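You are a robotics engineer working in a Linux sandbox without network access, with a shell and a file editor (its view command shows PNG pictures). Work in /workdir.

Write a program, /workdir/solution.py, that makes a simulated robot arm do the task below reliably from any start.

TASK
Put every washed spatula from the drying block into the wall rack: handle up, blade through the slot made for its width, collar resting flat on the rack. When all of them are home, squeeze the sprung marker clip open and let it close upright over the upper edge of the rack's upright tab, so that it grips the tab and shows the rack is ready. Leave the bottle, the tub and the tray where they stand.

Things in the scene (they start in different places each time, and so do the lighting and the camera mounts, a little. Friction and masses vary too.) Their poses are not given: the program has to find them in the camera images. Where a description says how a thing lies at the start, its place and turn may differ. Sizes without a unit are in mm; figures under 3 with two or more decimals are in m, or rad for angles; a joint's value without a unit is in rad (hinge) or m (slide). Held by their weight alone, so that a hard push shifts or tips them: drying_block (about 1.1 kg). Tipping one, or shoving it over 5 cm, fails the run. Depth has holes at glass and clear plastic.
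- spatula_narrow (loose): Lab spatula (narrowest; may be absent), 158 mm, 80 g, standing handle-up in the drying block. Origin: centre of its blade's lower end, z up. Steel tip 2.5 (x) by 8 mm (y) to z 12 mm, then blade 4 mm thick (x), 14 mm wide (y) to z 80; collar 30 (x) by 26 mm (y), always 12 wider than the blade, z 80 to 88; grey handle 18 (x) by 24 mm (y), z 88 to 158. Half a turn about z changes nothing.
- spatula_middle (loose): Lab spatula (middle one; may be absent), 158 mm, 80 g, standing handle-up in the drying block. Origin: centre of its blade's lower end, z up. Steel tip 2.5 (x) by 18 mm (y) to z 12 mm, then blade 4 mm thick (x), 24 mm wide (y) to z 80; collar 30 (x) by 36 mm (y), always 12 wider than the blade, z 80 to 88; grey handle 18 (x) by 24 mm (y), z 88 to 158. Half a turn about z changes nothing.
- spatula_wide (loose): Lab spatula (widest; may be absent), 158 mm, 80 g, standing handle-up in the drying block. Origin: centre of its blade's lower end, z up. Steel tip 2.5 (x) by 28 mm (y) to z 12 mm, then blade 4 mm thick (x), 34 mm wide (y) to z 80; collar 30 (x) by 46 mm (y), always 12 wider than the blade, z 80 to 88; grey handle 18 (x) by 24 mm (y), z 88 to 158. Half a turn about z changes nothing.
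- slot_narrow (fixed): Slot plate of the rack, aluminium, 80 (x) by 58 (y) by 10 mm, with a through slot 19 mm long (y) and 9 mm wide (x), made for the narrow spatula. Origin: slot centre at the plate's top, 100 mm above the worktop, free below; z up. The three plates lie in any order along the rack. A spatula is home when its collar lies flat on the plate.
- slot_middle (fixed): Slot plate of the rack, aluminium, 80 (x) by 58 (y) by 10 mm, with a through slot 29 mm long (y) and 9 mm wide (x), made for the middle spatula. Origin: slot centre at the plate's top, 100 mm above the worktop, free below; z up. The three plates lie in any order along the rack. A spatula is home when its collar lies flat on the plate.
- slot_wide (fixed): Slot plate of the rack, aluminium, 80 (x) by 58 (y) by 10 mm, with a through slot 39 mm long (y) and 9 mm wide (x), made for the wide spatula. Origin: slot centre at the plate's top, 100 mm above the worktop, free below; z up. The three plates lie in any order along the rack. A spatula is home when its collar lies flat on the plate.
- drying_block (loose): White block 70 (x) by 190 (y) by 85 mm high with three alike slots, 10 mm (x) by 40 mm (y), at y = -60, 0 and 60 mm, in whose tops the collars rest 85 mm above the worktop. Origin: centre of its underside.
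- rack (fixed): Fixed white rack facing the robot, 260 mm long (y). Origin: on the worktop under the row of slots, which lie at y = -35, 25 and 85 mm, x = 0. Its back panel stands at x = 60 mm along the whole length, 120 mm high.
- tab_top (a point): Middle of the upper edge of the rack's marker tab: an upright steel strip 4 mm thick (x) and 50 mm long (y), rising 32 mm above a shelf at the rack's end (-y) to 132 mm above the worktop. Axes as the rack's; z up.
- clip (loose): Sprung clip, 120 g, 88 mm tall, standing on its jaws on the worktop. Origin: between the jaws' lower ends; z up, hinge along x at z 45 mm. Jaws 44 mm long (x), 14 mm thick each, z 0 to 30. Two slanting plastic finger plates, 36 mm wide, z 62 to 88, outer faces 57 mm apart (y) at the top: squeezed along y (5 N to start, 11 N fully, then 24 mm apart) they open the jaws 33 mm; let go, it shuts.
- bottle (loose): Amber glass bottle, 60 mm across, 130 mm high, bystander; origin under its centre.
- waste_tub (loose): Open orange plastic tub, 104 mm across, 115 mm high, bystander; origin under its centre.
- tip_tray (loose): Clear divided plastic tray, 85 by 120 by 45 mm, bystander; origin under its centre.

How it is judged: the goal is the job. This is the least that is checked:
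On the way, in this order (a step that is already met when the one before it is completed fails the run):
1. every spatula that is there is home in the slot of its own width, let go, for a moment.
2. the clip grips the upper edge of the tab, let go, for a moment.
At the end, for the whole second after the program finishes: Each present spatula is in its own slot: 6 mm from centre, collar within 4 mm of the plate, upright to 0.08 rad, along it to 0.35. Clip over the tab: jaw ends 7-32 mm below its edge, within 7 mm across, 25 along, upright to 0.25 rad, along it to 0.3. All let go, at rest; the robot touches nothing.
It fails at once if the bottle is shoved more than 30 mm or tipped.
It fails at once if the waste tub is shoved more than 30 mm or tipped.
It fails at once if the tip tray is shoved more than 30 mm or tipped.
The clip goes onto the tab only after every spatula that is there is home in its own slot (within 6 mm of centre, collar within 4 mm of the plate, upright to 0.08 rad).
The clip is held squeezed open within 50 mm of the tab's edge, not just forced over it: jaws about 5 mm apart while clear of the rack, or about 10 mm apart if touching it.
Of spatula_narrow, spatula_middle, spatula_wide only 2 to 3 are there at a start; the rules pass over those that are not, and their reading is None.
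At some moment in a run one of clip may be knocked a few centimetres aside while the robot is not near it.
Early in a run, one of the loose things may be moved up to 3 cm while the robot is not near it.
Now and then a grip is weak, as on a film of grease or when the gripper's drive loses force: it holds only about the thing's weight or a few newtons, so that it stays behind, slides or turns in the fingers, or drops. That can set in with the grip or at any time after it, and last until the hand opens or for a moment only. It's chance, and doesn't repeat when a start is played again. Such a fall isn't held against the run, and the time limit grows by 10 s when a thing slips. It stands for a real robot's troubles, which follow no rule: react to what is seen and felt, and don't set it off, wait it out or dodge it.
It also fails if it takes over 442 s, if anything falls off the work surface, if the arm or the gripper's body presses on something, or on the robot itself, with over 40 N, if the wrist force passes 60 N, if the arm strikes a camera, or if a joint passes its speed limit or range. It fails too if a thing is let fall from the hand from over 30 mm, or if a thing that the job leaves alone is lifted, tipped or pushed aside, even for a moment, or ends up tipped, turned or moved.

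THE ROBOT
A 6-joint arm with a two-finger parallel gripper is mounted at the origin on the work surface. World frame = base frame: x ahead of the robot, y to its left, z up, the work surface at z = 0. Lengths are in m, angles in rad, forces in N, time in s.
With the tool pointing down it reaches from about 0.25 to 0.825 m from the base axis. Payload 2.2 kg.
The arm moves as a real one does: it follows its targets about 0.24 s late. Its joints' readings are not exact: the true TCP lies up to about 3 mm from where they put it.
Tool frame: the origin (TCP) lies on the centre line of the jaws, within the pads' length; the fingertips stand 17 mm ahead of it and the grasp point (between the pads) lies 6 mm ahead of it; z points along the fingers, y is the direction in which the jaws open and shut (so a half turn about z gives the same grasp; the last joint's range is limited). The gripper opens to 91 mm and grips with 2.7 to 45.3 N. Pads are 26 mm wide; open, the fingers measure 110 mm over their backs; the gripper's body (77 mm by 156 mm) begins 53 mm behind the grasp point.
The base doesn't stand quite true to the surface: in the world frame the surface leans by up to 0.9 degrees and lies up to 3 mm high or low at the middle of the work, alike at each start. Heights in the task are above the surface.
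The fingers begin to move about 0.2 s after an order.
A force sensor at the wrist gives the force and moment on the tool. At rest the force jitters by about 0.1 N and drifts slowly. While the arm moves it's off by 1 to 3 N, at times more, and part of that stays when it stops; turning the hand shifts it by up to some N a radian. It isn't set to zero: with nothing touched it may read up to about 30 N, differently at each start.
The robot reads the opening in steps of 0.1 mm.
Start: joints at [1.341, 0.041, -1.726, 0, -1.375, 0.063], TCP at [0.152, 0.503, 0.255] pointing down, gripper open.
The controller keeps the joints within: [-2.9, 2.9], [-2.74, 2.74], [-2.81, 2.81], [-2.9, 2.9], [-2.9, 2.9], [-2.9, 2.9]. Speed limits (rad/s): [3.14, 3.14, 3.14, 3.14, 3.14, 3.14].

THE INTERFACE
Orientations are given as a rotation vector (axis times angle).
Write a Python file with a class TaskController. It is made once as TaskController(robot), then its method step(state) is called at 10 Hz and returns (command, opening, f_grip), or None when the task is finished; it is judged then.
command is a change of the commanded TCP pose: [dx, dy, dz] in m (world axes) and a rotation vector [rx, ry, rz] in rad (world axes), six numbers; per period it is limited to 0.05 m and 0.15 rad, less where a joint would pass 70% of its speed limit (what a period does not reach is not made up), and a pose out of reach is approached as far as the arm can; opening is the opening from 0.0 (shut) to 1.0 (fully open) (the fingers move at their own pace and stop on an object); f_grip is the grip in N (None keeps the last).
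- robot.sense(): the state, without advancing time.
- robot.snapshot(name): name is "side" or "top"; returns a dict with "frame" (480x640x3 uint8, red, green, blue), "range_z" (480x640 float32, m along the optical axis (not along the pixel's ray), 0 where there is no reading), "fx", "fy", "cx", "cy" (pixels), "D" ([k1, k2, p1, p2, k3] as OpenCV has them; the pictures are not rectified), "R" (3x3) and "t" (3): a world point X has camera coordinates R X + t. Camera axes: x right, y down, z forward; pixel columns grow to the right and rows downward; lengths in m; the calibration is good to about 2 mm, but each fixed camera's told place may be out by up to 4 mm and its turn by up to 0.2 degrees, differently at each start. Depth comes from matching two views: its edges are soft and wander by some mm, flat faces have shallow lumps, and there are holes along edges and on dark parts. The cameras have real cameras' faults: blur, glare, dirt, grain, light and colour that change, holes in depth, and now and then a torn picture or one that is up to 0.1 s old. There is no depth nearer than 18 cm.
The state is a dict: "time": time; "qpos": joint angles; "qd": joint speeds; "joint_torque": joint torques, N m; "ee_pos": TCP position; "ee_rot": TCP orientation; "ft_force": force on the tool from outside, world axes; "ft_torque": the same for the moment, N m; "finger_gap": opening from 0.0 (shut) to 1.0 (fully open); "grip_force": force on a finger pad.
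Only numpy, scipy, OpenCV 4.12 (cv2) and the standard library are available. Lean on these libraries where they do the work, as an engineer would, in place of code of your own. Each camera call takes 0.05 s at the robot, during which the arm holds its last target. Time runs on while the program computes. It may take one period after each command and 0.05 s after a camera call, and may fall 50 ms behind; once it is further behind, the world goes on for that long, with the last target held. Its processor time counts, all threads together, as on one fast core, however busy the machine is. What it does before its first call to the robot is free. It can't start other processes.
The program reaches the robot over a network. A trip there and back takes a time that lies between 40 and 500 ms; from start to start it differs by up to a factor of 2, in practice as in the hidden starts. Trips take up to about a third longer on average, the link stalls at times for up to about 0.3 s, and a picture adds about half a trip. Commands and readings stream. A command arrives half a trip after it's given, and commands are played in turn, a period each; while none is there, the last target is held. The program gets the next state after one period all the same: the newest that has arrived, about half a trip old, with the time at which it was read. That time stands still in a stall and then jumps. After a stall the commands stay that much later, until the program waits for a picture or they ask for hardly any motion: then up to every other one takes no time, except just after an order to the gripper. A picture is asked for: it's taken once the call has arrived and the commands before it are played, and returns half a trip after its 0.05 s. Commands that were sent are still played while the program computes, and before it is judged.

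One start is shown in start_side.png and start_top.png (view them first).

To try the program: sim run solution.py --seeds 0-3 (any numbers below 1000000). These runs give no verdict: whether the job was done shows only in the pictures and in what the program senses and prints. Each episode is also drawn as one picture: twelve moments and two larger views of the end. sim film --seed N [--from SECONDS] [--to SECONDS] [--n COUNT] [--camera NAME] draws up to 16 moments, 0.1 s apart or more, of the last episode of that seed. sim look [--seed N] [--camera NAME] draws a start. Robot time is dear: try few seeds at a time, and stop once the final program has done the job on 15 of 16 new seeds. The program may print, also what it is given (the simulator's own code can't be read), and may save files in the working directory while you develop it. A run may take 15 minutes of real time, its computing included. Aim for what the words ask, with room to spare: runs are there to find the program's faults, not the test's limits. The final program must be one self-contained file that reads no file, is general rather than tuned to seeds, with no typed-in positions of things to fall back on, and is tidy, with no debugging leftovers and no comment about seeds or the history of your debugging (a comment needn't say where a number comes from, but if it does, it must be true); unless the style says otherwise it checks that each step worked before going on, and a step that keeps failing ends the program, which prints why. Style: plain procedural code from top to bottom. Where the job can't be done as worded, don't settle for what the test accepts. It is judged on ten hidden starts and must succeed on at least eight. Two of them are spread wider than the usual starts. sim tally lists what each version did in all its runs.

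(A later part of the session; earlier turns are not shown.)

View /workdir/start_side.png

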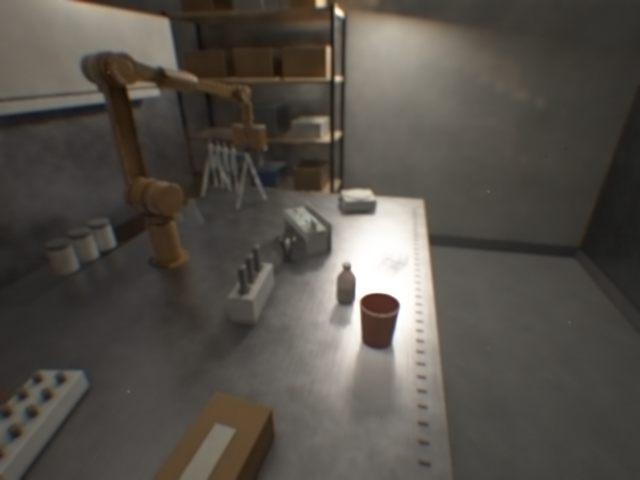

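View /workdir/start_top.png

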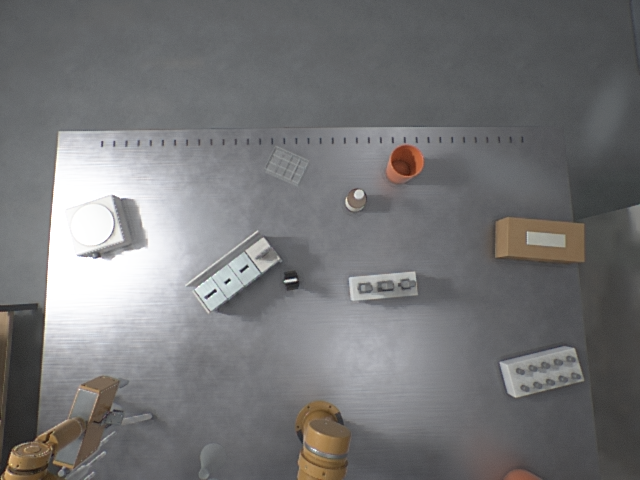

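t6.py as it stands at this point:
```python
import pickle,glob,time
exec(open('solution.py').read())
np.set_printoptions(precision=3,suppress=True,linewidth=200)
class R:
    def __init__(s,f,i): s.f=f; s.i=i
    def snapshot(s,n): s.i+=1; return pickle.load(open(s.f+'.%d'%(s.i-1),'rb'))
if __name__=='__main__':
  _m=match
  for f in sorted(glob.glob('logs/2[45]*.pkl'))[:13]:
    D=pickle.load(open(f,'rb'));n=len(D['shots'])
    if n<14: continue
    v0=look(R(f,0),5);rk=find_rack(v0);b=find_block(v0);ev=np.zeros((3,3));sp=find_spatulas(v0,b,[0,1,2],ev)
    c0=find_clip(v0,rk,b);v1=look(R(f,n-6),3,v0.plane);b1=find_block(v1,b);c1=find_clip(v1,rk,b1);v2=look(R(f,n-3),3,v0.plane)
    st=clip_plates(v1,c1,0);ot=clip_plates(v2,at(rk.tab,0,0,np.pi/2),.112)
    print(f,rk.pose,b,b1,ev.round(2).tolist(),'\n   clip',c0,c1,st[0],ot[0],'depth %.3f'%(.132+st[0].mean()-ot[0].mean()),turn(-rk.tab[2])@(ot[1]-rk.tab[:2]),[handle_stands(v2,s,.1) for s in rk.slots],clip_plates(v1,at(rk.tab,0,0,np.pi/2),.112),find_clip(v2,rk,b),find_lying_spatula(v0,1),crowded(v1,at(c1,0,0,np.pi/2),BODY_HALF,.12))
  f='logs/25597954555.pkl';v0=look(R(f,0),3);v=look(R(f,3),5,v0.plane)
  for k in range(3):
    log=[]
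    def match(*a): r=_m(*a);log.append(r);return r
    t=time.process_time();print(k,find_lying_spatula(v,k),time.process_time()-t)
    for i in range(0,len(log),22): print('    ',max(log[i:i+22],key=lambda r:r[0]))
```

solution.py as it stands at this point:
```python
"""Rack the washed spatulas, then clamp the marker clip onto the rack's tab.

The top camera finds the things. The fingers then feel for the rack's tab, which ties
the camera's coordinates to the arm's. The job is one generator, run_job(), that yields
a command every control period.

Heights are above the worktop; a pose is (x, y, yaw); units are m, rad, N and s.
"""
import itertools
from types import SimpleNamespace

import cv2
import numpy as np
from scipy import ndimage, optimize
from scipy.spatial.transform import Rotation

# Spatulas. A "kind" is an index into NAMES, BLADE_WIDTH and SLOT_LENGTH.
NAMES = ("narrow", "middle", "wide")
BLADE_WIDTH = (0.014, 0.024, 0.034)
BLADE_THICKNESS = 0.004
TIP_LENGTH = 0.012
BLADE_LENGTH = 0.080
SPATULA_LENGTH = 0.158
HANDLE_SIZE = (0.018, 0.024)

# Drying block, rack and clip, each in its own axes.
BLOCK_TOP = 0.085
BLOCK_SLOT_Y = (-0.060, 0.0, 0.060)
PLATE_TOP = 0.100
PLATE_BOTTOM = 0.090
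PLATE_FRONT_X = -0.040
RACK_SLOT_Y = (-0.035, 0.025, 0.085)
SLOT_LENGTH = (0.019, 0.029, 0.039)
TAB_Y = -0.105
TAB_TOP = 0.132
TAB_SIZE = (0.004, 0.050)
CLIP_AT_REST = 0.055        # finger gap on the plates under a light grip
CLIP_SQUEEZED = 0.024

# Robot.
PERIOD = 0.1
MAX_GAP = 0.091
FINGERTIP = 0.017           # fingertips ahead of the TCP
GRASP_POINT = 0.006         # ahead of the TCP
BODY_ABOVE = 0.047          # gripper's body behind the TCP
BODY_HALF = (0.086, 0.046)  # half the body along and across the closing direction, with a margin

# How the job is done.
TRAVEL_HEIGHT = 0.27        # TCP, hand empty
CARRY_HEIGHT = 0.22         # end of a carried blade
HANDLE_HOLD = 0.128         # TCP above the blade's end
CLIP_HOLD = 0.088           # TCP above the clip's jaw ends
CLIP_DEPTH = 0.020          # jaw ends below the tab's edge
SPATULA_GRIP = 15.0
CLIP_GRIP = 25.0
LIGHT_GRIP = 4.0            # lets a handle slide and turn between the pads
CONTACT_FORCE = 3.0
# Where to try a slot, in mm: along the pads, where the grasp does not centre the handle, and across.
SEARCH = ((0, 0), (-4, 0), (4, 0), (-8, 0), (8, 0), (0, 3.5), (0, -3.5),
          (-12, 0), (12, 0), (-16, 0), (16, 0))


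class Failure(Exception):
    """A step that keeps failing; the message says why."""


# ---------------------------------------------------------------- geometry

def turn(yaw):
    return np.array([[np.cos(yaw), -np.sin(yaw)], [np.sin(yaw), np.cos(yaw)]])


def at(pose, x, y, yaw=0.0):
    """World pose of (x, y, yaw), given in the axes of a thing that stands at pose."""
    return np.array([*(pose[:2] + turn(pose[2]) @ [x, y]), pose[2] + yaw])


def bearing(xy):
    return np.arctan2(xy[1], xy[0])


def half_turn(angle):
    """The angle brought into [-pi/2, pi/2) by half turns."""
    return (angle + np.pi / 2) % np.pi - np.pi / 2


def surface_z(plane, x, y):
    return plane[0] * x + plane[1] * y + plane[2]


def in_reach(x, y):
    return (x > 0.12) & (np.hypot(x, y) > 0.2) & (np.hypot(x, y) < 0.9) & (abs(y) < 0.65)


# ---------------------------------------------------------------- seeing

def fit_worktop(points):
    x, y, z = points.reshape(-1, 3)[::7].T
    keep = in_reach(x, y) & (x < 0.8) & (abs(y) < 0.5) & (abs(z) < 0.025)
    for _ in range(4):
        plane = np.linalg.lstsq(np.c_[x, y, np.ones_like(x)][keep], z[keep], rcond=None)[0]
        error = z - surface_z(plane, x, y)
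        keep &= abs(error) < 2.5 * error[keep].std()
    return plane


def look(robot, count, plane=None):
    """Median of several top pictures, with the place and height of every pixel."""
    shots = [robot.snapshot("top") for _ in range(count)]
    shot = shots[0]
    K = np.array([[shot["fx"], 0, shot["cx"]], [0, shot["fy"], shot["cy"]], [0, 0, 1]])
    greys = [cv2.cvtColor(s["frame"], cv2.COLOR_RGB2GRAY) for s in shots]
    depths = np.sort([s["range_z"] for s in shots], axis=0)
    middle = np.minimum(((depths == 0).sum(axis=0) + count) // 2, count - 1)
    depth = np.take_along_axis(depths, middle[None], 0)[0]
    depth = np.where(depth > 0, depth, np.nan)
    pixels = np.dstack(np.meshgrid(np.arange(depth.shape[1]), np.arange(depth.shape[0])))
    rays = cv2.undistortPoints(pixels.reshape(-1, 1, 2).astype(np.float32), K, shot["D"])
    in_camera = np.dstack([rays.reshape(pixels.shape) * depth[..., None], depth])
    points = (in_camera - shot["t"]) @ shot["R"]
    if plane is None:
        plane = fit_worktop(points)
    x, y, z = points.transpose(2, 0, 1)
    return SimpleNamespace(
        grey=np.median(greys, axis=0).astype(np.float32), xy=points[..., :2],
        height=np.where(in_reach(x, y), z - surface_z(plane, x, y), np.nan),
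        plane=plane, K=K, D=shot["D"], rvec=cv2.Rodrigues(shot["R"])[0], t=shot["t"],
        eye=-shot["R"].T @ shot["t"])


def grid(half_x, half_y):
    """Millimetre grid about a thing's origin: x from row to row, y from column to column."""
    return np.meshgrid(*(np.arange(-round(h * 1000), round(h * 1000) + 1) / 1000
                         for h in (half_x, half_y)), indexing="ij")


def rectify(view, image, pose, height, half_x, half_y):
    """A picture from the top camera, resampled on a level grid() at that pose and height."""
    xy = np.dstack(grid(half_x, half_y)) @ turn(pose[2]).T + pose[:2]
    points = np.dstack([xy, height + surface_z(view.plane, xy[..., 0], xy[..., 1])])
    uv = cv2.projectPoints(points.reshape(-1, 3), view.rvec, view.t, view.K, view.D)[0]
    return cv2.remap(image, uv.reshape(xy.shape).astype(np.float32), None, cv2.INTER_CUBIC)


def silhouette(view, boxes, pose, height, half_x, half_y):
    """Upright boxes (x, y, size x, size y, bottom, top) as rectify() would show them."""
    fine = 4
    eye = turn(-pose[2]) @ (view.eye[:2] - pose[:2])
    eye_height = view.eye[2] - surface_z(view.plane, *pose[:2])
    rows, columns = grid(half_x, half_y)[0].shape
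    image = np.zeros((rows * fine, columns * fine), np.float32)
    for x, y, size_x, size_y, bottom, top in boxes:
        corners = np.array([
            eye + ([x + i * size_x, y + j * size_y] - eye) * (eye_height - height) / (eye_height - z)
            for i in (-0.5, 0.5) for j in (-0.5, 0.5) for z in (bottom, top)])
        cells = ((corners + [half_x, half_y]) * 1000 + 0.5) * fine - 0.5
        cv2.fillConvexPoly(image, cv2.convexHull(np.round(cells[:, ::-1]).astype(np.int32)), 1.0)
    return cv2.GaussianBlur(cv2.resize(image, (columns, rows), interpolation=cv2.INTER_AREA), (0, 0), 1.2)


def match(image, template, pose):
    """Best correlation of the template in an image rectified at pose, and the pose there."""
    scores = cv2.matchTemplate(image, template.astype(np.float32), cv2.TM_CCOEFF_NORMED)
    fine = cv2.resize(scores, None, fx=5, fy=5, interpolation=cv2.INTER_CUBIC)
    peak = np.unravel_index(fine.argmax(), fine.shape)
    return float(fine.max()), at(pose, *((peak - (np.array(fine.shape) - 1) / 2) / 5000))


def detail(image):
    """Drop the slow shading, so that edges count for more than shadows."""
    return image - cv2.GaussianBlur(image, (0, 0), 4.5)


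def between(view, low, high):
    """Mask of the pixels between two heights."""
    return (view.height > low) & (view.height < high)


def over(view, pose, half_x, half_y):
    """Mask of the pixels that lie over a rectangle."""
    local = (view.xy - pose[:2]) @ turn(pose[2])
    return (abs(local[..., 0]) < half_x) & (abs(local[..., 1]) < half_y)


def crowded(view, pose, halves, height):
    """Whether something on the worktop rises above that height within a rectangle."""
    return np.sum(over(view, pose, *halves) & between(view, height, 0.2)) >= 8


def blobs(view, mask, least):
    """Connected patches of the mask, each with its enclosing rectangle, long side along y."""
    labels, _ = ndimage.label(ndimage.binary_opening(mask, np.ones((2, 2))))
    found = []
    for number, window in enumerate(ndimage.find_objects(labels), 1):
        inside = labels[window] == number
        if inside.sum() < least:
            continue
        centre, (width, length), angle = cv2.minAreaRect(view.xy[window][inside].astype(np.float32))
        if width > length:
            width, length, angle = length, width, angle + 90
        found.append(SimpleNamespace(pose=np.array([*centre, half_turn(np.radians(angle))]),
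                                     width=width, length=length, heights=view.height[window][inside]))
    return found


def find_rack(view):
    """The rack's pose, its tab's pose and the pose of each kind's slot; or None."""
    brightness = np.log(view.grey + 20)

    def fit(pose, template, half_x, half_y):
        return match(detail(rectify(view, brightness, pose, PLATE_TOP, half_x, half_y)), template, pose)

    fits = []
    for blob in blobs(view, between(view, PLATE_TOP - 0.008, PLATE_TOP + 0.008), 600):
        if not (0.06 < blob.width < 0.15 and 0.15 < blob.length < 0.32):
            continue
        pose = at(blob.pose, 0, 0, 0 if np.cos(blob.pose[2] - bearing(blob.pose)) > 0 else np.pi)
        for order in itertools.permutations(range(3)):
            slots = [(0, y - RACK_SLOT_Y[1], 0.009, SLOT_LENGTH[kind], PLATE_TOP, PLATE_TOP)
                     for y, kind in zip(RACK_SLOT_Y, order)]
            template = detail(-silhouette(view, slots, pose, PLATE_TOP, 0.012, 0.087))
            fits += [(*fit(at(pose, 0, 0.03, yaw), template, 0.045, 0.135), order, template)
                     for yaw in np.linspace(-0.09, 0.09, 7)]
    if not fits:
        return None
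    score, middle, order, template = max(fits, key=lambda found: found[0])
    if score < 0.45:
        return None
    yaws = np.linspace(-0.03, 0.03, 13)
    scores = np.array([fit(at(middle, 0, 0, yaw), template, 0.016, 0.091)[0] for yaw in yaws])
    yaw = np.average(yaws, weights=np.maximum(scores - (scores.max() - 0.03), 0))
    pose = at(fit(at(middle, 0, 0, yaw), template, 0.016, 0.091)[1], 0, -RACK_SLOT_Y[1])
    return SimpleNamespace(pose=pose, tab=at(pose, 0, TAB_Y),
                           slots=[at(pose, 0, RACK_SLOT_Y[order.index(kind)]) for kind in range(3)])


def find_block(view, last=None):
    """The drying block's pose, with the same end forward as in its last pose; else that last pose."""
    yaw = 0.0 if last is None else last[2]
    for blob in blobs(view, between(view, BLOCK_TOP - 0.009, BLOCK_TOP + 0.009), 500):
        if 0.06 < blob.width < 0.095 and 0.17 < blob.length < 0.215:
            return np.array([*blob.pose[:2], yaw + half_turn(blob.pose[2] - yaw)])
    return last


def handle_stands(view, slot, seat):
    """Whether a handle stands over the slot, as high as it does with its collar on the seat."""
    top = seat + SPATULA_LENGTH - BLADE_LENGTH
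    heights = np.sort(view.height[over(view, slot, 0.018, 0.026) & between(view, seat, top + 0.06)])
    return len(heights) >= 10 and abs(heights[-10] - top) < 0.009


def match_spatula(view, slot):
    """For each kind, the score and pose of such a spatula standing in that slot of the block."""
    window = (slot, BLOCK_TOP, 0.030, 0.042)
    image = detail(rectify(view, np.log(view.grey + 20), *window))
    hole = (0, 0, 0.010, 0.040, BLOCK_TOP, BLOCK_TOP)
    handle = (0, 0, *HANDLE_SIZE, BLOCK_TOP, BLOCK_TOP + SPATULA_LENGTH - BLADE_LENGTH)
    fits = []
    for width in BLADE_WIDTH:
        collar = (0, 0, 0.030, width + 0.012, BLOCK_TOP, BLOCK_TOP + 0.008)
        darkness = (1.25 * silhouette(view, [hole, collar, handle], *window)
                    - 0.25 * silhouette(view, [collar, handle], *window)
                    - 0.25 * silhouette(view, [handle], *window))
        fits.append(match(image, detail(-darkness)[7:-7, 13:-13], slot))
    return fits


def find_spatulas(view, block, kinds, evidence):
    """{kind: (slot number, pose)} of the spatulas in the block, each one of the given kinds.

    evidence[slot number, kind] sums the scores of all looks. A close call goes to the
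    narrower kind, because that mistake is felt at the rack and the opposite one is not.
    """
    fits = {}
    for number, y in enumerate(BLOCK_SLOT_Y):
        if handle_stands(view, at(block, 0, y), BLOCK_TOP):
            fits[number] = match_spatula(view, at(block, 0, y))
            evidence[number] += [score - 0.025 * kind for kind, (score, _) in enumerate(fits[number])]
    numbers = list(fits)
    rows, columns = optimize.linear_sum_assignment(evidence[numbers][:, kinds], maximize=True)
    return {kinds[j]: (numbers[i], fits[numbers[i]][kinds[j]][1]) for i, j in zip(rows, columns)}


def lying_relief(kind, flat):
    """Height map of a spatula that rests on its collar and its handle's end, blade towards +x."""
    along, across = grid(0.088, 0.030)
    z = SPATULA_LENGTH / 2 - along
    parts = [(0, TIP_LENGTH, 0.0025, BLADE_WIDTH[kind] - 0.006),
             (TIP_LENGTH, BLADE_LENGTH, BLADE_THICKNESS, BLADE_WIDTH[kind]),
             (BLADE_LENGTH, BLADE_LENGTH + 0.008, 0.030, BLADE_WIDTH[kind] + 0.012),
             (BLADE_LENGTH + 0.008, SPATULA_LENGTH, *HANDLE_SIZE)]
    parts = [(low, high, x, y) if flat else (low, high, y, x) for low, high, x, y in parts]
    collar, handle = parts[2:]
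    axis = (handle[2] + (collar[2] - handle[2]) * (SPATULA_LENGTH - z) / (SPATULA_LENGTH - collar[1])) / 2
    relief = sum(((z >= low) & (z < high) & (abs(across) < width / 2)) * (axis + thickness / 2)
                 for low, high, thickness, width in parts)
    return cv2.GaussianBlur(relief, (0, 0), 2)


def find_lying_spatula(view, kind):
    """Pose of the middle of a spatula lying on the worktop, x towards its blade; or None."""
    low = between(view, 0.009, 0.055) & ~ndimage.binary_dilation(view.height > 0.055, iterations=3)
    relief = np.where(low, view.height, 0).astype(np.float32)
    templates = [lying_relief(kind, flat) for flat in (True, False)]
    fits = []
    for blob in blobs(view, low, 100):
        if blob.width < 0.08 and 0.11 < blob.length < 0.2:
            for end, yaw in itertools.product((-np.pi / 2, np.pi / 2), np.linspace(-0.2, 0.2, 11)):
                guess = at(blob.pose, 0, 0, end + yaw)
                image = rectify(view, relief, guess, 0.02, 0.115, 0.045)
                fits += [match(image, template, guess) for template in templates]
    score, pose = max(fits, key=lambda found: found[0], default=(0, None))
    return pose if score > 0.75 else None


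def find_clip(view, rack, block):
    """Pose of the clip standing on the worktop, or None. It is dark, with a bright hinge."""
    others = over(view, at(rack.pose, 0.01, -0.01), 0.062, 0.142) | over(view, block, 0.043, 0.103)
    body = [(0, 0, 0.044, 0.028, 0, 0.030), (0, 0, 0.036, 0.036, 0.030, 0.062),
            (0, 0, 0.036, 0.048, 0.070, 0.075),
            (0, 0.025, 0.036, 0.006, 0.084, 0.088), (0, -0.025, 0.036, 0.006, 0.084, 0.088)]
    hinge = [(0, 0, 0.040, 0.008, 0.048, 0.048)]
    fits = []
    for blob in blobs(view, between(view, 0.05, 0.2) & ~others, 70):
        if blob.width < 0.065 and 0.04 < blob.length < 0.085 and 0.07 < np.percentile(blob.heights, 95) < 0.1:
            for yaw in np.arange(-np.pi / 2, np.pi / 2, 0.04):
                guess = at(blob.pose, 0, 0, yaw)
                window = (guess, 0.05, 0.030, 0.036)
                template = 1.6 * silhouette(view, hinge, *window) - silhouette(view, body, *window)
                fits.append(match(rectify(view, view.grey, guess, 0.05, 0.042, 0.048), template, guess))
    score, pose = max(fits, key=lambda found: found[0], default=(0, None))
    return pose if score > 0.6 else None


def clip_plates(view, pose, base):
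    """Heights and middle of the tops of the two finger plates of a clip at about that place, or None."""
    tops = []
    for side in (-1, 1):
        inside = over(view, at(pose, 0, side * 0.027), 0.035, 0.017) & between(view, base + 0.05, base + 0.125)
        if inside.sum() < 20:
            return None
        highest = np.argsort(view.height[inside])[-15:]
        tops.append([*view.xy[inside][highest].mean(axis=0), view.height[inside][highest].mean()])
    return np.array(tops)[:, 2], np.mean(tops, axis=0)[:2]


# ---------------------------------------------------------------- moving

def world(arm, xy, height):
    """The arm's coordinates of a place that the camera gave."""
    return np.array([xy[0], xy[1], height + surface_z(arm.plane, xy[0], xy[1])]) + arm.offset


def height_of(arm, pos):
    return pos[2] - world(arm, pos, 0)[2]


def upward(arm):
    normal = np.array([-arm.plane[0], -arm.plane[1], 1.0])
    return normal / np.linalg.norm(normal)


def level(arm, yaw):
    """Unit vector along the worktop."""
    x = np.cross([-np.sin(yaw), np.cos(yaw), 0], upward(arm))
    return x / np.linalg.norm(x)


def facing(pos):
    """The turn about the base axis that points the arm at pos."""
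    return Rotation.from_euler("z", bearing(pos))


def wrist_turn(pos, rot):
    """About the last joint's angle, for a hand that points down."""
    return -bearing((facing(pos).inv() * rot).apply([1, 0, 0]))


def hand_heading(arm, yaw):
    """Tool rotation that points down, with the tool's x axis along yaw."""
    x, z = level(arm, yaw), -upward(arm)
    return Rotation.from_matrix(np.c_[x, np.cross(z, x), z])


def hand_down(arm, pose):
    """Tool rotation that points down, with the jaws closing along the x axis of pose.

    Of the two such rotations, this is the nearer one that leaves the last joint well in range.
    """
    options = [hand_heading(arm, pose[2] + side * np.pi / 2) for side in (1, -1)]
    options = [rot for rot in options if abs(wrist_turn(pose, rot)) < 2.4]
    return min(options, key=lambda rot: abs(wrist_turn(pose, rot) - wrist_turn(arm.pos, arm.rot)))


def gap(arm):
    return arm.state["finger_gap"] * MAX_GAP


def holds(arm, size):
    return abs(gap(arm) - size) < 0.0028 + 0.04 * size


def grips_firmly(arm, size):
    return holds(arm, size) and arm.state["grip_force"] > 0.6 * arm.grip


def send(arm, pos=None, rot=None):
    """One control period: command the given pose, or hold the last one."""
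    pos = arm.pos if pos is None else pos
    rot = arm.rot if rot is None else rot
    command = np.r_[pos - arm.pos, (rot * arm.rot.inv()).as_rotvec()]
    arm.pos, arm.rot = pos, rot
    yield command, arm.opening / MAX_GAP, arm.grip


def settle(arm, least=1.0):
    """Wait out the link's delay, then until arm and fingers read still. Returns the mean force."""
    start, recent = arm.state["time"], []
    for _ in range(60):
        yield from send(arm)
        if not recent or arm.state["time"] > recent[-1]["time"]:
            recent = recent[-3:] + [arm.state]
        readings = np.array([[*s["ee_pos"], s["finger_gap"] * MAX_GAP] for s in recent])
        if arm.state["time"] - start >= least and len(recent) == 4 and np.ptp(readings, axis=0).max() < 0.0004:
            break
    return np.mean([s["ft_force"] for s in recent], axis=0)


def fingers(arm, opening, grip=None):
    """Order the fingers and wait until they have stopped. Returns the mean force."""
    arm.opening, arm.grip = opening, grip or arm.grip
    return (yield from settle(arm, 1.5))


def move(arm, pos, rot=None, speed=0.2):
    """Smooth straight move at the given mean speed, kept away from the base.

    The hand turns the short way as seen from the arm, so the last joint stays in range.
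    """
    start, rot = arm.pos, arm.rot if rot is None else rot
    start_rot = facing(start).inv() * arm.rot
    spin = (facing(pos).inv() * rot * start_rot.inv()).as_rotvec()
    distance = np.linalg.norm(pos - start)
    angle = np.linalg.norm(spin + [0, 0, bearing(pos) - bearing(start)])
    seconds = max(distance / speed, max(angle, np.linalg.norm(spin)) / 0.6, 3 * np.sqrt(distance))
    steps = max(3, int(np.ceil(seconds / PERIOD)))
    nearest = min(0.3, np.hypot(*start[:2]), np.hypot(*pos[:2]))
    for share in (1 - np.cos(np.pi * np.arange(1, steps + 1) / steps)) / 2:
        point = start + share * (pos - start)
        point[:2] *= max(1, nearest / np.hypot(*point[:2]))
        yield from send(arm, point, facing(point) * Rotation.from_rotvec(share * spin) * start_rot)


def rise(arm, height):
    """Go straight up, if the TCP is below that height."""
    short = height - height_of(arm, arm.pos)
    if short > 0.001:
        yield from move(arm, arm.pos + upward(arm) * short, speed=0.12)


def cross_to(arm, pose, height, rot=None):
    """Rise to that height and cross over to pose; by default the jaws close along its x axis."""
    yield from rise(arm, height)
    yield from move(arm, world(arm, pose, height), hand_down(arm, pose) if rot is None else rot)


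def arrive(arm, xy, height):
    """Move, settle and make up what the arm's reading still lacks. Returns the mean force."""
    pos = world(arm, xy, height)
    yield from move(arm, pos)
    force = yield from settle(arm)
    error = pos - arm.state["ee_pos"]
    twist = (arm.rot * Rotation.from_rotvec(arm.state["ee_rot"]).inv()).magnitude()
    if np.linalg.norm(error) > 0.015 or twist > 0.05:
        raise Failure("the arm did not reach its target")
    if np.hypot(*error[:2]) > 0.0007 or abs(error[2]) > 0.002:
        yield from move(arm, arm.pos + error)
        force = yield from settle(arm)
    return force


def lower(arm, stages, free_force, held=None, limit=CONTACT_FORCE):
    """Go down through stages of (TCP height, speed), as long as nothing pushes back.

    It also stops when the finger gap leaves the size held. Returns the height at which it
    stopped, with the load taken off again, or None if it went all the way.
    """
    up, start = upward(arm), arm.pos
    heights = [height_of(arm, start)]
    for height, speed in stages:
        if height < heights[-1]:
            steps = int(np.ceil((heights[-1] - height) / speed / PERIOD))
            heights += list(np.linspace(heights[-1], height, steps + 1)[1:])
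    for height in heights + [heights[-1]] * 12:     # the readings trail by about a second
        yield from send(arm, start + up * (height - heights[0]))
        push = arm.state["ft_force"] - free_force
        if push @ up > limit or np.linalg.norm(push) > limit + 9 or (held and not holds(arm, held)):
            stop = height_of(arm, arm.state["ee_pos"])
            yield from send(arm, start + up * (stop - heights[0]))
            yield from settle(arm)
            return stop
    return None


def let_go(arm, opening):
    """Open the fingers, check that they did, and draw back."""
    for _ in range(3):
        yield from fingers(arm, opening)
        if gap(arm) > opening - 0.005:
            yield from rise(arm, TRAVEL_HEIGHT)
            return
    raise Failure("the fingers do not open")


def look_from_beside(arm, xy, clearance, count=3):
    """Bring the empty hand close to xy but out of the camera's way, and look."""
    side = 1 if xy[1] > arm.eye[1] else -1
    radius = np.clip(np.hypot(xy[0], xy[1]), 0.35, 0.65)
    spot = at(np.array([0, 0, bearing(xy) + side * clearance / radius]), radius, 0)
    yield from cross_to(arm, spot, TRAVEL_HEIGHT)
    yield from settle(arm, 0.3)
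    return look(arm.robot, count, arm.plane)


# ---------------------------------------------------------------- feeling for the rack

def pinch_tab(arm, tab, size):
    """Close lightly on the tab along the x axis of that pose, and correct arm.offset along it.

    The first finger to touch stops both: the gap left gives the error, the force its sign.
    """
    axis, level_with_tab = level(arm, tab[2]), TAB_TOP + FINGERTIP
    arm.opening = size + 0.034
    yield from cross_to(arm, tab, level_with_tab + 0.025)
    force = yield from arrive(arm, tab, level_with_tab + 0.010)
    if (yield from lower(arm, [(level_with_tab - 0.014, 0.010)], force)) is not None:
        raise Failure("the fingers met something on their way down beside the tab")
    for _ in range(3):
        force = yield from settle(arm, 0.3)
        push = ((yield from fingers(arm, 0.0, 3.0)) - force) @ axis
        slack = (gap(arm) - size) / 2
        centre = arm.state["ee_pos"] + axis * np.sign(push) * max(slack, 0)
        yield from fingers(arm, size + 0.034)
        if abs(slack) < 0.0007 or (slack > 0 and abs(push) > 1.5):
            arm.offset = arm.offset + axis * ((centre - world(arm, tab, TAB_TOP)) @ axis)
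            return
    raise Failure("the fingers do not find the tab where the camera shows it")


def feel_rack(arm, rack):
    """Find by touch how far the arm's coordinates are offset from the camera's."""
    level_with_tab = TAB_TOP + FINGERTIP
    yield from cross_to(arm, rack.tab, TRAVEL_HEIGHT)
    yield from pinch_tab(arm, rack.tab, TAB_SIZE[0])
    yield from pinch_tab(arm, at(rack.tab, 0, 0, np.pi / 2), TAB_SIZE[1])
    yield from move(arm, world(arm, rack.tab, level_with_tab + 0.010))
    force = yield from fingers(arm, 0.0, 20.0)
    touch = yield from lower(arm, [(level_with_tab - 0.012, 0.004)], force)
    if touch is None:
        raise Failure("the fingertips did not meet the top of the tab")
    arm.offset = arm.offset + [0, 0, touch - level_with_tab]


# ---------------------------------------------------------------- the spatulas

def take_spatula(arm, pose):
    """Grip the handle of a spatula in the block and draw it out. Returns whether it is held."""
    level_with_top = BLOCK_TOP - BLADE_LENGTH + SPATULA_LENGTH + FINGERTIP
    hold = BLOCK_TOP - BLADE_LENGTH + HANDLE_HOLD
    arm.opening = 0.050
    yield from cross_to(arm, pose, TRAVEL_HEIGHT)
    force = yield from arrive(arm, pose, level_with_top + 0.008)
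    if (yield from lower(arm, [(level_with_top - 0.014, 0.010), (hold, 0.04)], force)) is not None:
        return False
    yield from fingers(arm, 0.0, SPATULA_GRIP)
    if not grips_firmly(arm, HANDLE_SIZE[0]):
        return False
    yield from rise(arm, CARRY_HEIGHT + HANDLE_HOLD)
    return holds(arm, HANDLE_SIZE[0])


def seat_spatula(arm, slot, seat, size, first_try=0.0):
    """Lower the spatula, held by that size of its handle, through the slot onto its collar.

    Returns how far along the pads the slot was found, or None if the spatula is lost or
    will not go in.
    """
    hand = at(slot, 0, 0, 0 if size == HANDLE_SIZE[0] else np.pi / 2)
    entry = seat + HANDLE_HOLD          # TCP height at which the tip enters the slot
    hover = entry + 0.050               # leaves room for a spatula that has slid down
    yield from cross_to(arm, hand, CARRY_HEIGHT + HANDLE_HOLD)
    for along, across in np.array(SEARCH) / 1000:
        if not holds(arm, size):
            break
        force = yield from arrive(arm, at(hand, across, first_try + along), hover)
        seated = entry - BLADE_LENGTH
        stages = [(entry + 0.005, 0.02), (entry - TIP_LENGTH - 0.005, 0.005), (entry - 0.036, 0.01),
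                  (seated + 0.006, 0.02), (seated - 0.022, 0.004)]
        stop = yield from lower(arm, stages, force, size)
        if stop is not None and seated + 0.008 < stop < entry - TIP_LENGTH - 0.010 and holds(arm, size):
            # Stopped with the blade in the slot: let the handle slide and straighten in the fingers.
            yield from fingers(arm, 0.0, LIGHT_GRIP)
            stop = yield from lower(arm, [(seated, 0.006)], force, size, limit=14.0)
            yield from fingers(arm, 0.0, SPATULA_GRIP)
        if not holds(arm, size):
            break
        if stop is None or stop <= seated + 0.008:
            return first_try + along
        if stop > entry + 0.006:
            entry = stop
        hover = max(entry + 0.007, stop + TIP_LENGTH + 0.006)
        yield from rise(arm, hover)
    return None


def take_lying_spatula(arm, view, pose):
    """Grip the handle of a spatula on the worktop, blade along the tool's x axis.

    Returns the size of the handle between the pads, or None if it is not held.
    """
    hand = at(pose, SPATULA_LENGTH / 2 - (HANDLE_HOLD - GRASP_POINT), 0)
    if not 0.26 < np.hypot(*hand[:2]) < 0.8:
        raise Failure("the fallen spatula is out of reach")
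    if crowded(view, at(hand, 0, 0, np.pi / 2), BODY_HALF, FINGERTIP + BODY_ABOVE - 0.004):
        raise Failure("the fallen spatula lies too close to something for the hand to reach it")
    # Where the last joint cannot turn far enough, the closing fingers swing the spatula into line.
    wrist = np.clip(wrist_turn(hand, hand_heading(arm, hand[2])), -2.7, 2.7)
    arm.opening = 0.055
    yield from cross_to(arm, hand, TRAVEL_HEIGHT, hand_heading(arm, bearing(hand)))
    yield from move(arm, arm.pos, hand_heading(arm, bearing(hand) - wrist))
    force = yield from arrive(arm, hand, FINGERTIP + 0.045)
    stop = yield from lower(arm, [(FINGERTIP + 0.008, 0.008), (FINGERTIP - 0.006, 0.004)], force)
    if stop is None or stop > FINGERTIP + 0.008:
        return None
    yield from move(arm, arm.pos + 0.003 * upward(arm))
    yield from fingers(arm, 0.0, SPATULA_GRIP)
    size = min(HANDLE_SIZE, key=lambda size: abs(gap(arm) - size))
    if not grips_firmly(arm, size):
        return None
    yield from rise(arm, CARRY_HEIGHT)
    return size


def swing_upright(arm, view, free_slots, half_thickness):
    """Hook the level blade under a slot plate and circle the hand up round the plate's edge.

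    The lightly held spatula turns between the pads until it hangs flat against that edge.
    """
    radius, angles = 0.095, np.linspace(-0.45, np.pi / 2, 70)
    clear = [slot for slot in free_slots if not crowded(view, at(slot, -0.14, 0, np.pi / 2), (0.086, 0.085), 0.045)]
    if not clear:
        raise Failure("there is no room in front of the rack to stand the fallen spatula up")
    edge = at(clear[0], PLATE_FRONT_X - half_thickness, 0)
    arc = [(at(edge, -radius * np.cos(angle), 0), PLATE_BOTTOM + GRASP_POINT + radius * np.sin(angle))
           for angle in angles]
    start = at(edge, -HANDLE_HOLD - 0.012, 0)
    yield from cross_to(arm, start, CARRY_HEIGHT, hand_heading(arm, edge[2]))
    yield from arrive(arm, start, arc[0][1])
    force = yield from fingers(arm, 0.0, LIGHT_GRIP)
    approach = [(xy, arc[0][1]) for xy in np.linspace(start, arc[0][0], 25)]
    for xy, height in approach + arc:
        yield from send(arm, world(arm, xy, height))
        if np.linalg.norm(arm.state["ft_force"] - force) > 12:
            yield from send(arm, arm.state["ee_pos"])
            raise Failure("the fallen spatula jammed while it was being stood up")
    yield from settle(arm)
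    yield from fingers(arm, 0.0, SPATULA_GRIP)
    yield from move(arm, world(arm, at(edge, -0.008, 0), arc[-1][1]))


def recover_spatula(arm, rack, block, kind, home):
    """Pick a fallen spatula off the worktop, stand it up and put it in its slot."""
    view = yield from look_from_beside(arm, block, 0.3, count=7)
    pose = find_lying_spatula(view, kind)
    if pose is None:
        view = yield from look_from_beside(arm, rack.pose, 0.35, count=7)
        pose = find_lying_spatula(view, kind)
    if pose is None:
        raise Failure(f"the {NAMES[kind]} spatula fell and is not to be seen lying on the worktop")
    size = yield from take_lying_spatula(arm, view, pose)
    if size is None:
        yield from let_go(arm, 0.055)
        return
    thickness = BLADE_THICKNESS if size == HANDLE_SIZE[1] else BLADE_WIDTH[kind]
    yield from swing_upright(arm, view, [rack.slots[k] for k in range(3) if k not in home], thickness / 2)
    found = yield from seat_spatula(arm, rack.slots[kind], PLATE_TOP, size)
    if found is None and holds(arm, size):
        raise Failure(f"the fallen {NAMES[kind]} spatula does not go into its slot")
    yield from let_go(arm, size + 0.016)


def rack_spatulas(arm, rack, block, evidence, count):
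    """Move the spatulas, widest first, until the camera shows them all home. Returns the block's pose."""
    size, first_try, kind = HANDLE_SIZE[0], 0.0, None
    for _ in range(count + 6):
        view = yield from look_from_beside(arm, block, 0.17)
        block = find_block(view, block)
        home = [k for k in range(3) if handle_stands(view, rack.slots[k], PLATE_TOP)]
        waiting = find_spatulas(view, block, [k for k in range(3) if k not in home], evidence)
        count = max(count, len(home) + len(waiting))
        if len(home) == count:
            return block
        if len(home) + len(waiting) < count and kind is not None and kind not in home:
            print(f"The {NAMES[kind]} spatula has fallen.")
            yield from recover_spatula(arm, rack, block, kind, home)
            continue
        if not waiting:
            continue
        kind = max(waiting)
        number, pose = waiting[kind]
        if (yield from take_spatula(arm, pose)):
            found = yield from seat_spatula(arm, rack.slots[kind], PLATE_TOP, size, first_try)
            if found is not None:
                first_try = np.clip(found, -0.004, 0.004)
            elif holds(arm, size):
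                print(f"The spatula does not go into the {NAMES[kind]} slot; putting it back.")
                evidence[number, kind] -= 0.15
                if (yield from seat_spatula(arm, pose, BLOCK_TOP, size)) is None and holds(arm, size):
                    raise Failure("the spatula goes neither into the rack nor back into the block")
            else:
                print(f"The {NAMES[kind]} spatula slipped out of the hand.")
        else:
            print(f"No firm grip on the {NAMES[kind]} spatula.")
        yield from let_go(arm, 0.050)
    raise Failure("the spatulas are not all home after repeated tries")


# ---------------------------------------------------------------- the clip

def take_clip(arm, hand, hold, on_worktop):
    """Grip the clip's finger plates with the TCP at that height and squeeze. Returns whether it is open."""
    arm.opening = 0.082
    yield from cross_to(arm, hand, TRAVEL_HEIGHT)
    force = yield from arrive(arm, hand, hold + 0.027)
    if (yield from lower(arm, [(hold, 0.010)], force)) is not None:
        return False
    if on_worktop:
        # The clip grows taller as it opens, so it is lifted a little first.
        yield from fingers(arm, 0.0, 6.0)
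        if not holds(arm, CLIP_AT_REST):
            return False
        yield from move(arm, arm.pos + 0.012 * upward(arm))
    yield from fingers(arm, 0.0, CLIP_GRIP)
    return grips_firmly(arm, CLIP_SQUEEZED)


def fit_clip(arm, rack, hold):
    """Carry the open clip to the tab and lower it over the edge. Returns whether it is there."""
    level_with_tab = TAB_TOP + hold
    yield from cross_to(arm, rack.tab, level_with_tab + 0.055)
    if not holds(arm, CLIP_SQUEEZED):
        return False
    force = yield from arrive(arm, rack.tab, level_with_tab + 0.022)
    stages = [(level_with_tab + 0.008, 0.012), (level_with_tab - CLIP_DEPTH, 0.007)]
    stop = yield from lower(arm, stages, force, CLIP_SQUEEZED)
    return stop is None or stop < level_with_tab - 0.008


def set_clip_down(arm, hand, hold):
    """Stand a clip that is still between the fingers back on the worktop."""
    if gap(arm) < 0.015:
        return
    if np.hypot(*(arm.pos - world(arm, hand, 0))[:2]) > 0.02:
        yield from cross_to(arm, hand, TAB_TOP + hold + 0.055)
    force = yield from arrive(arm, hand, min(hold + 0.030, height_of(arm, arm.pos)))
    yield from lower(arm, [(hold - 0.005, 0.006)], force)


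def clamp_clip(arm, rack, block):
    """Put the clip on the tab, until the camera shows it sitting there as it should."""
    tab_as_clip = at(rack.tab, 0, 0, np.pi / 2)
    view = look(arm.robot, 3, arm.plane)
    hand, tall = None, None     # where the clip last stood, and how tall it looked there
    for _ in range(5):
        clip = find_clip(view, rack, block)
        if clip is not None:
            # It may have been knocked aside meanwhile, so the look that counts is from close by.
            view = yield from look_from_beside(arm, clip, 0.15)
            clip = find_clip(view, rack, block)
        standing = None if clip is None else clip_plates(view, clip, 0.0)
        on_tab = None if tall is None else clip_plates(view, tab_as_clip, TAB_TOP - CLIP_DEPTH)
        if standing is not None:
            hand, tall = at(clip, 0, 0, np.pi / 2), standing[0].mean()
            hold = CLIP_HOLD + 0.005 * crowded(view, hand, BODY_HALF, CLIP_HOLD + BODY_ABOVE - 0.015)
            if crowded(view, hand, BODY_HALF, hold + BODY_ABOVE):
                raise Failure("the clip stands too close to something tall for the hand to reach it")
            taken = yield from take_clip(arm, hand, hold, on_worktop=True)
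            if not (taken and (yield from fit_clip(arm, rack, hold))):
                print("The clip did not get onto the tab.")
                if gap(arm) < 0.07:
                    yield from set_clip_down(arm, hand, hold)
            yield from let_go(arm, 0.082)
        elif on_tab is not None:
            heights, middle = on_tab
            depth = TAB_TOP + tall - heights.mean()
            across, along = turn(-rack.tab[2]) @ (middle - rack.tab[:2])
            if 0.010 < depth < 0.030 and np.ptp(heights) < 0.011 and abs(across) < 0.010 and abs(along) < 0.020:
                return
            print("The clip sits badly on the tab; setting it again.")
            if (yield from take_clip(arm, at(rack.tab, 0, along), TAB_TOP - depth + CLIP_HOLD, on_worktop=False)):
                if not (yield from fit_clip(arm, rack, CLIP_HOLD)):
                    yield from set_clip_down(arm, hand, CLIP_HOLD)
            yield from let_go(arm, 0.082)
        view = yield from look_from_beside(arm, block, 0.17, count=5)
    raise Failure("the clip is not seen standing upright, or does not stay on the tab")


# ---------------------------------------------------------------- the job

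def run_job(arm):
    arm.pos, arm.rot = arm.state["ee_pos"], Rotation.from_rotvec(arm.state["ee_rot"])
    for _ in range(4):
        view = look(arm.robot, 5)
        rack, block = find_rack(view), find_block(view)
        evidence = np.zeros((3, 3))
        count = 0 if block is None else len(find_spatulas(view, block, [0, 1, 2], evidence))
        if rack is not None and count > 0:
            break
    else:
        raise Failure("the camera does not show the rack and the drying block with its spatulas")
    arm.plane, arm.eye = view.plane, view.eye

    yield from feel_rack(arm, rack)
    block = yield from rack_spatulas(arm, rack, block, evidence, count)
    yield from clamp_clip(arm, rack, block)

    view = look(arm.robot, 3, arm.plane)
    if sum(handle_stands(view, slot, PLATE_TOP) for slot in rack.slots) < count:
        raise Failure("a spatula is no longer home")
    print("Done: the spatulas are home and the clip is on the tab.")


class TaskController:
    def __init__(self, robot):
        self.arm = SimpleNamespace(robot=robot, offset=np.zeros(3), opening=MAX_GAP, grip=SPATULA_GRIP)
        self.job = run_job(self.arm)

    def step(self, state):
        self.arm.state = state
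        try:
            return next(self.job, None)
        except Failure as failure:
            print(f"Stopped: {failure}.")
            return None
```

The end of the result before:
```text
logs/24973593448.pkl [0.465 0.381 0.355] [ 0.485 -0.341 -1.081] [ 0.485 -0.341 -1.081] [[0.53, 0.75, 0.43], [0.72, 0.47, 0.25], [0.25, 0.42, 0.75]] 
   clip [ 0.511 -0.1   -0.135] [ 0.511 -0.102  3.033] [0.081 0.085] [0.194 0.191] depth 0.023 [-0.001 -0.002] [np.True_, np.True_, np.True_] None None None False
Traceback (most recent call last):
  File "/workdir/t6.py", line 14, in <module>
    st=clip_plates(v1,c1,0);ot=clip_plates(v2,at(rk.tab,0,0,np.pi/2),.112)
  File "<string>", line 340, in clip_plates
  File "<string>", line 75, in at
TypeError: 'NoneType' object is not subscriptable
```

```bash
cd /workdir; cat > t7.py <<'E'
from t6 import *
import t6
_m=t6.match;log=[]
def mm(*a): r=_m(*a);log.append(r);return r
t6.match=mm
ims=[]
for f in sorted(glob.glob('logs/2[45]*.pkl'))[:13]:
    D=pickle.load(open(f,'rb'));n=len(D['shots'])
    if n<14: continue
    v0=look(R(f,0),5);rk=find_rack(v0);b=find_block(v0);c0=find_clip(v0,rk,b);v1=look(R(f,n-6),3,v0.plane);log.clear();c1=find_clip(v1,rk,b)
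    print(f,c0,c1,max([l[0] for l in log],default=0),[(round(x.width,3),round(x.length,3),np.percentile(x.heights,95).round(3)) for x in blobs(v1,between(v1,.05,.2),70) if np.hypot(*(x.pose-c0)[:2])<.08])
    p=np.array([*c0[:2],0]);ims.append(np.vstack([rectify(v1,v1.grey,p,.05,.1,.1),rectify(v1,np.nan_to_num(v1.height*1200).astype(np.float32),p,.05,.1,.1)]))
cv2.imwrite('pics/t7.png',np.clip(np.vstack([np.hstack(ims[:6]),np.hstack((ims[6:]+ims)[:6])]),0,255).astype(np.uint8))
E
python3 t7.py
```

View /workdir/pics/t7.png

```text
logs/24973593448.pkl [ 0.511 -0.1   -0.135] [ 0.511 -0.102  3.033] 0.9234272241592407 [(0.037, 0.04, np.float64(0.085))]
Traceback (most recent call last):
  File "/workdir/t7.py", line 11, in <module>
    print(f,c0,c1,max([l[0] for l in log],default=0),[(round(x.width,3),round(x.length,3),np.percentile(x.heights,95).round(3)) for x in blobs(v1,between(v1,.05,.2),70) if np.hypot(*(x.pose-c0)[:2])<.08])
                                                                                                                                                                                       ~~~~~~^~~
TypeError: unsupported operand type(s) for -: 'float' and 'NoneType'
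```

```text
The path /workdir/pics/t7.png does not exist. Please provide a valid path.
```

```bash
cd /workdir; sed -i 's/between(view, 0.05, 0.2) & ~others, 70/between(view, 0.03, 0.2) \& ~others, 90/; s/if blob.width < 0.065 and 0.04 < blob.length < 0.085/if blob.width < 0.07 and 0.04 < blob.length < 0.09/' solution.py; sed -i 's/between(v1,.05,.2)/between(v1,.03,.2)/' t7.py; python3 t7.py; python3 t6.py
```

```text
logs/24973593448.pkl [ 0.511 -0.1   -0.147] [ 0.511 -0.102 -0.143] 0.9223190546035767 [(0.044, 0.062, np.float64(0.084))]
logs/24973637310.pkl [ 0.437 -0.076  0.814] [ 0.437 -0.076  0.828] 0.8486665487289429 [(0.043, 0.062, np.float64(0.082))]
logs/24973780359.pkl [ 0.41  -0.161  0.368] [ 0.411 -0.161  0.353] 0.7964134216308594 [(0.043, 0.059, np.float64(0.081))]
logs/25193815299.pkl [0.525 0.028 0.263] [0.525 0.029 0.278] 0.9146661758422852 [(0.049, 0.061, np.float64(0.084))]
logs/25193815321.pkl [ 0.42   0.012 -1.326] [ 0.438  0.004 -1.333] 0.8884045481681824 [(0.042, 0.057, np.float64(0.083))]
logs/25193832827.pkl [ 0.503 -0.101 -0.985] [ 0.506 -0.101 -0.944] 0.8031244277954102 [(0.045, 0.061, np.float64(0.084))]
logs/25193903753.pkl [ 0.574  0.005 -0.518] [ 0.573  0.005 -0.519] 0.8131369352340698 [(0.042, 0.064, np.float64(0.084))]
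logs/25299387828.pkl [ 0.571 -0.118 -0.192] [ 0.568 -0.117 -0.208] 0.8440947532653809 [(0.048, 0.058, np.float64(0.083))]
logs/25322588194.pkl [ 0.475 -0.01  -1.013] [ 0.475 -0.01  -1.026] 0.8882324695587158 [(0.043, 0.059, np.float64(0.081))]
logs/25332747490.pkl [ 0.488 -0.003 -0.188] [ 0.487 -0.003 -0.218] 0.8309568166732788 [(0.042, 0.06, np.float64(0.083))]
logs/25336431455.pkl [0.532 0.023 1.153] [0.532 0.024 1.145] 0.8691757321357727 [(0.045, 0.058, np.float64(0.082))]
logs/24973593448.pkl [0.465 0.381 0.355] [ 0.485 -0.341 -1.081] [ 0.485 -0.341 -1.081] [[0.53, 0.75, 0.43], [0.72, 0.47, 0.25], [0.25, 0.42, 0.75]] 
   clip [ 0.511 -0.1   -0.147] [ 0.511 -0.102 -0.143] [0.085 0.081] [0.194 0.191] depth 0.023 [-0.001 -0.002] [np.True_, np.True_, np.True_] None None None False
logs/24973637310.pkl [0.543 0.349 0.435] [ 0.572 -0.268 -0.576] [ 0.571 -0.266 -0.523] [[0.71, 0.42, 0.17], [0.27, 0.41, 0.59], [0.52, 0.65, 0.31]] 
   clip [ 0.437 -0.076  0.814] [ 0.437 -0.076  0.828] [0.081 0.083] [0.193 0.192] depth 0.021 [-0.001  0.   ] [np.True_, np.True_, np.True_] None None None False
logs/24973780359.pkl [0.45  0.266 0.451] [ 0.405 -0.344 -0.737] [ 0.405 -0.344 -0.737] [[0.39, 0.54, 0.73], [0.76, 0.55, 0.37], [0.59, 0.72, 0.48]] 
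   clip [ 0.41  -0.161  0.368] [ 0.411 -0.161  0.353] [0.081 0.08 ] [0.193 0.191] depth 0.020 [-0.001  0.002] [np.True_, np.True_, np.True_] None None None False
logs/25193815299.pkl [0.498 0.419 0.539] [ 0.507 -0.179 -0.239] [ 0.509 -0.178 -0.242] [[0.42, 0.53, 0.72], [0.78, 0.56, 0.37], [0.54, 0.78, 0.49]] 
   clip [0.525 0.028 0.263] [0.525 0.029 0.278] [0.085 0.083] [0.193 0.187] depth 0.026 [-0.    -0.003] [np.True_, np.True_, np.True_] None None None False
logs/25193815321.pkl [0.508 0.338 0.557] [ 0.497 -0.164 -0.151] [ 0.497 -0.164 -0.151] [[0.0, 0.0, 0.0], [0.44, 0.6, 0.73], [0.58, 0.76, 0.54]] 
   clip [ 0.42   0.012 -1.326] [ 0.438  0.004 -1.333] [0.083 0.082] [0.196 0.186] depth 0.023 [0.002 0.001] [np.False_, np.True_, np.True_] None None None False
logs/25193832827.pkl [0.564 0.264 0.514] [ 0.56  -0.242 -0.743] [ 0.56  -0.242 -0.743] [[0.56, 0.68, 0.42], [0.67, 0.54, 0.28], [0.21, 0.41, 0.72]] 
   clip [ 0.503 -0.101 -0.985] [ 0.506 -0.101 -0.944] [0.084 0.084] [0.197 0.193] depth 0.021 [-0.001 -0.001] [np.True_, np.True_, np.True_] None None None False
logs/25193903753.pkl [0.47  0.378 0.349] [ 0.529 -0.259 -0.001] [ 0.529 -0.259 -0.001] [[0.48, 0.64, 0.71], [0.68, 0.75, 0.61], [0.0, 0.0, 0.0]] 
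   clip [ 0.574  0.005 -0.518] [ 0.573  0.005 -0.519] [0.082 0.085] [0.194 0.192] depth 0.022 [-0.001  0.001] [np.False_, np.True_, np.True_] None None None False
logs/25299387828.pkl [0.473 0.286 0.399] [ 0.545 -0.313 -0.7  ] [ 0.545 -0.313 -0.7  ] [[0.0, 0.0, 0.0], [0.62, 0.77, 0.45], [0.73, 0.54, 0.26]] 
   clip [ 0.571 -0.118 -0.192] [ 0.568 -0.117 -0.208] [0.084 0.082] [0.197 0.194] depth 0.020 [-0.     0.001] [np.True_, np.True_, np.False_] None None None False
logs/25322588194.pkl [0.468 0.204 0.62 ] [ 0.378 -0.251 -0.584] [ 0.378 -0.251 -0.584] [[0.44, 0.63, 0.76], [0.0, 0.0, 0.0], [0.66, 0.77, 0.55]] 
   clip [ 0.475 -0.01  -1.013] [ 0.475 -0.01  -1.026] [0.081 0.081] [0.194 0.192] depth 0.020 [ 0.001 -0.001] [np.False_, np.True_, np.True_] None None None False
logs/25332747490.pkl [0.571 0.306 0.428] [ 0.593 -0.258 -0.193] [ 0.588 -0.257 -0.164] [[0.7, 0.47, 0.31], [0.53, 0.66, 0.44], [0.34, 0.49, 0.62]] 
   clip [ 0.488 -0.003 -0.188] [ 0.487 -0.003 -0.218] [0.083 0.082] [0.196 0.192] depth 0.020 [-0.001 -0.001] [np.True_, np.True_, np.True_] None None None False
logs/25336431455.pkl [0.589 0.267 0.598] [ 0.47  -0.189 -0.847] [ 0.47  -0.19  -0.858] [[0.4, 0.52, 0.71], [0.67, 0.55, 0.36], [0.0, 0.0, 0.0]] 
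   clip [0.532 0.023 1.153] [0.532 0.024 1.145] [0.082 0.08 ] [0.195 0.188] depth 0.021 [ 0.002 -0.001] [np.True_, np.False_, np.True_] None None None False
0 [ 0.371  0.121 -2.404] 0.6658671640000016
     (0.8895813226699829, array([ 0.563,  0.189, -0.878]))
     (0.8141545057296753, array([0.555, 0.197, 2.303]))
     (0.9641717672348022, array([ 0.371,  0.121, -2.404]))
     (0.7422275543212891, array([0.38 , 0.13 , 0.738]))
     (0.7247836589813232, array([ 0.386,  0.029, -1.816]))
     (0.7576034665107727, array([0.386, 0.033, 1.285]))
1 [ 0.562  0.19  -0.878] 0.6523096320000015
     (0.956725001335144, array([ 0.562,  0.19 , -0.878]))
     (0.8714161515235901, array([0.564, 0.188, 2.263]))
     (0.8638473749160767, array([ 0.372,  0.122, -2.404]))
     (0.812647819519043, array([0.376, 0.126, 0.738]))
     (0.8679234981536865, array([ 0.386,  0.033, -1.856]))
     (0.8252125978469849, array([0.385, 0.03 , 1.285]))
2 [ 0.387  0.034 -1.856] 0.6551620400000004
     (0.8529326915740967, array([ 0.562,  0.192, -0.838]))
     (0.8274406790733337, array([0.565, 0.188, 2.263]))
     (0.860834002494812, array([ 0.371,  0.121, -2.404]))
     (0.7361900806427002, array([0.371, 0.123, 0.738]))
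     (0.9367424249649048, array([ 0.387,  0.034, -1.856]))
     (0.7599414587020874, array([0.384, 0.026, 1.285]))
```

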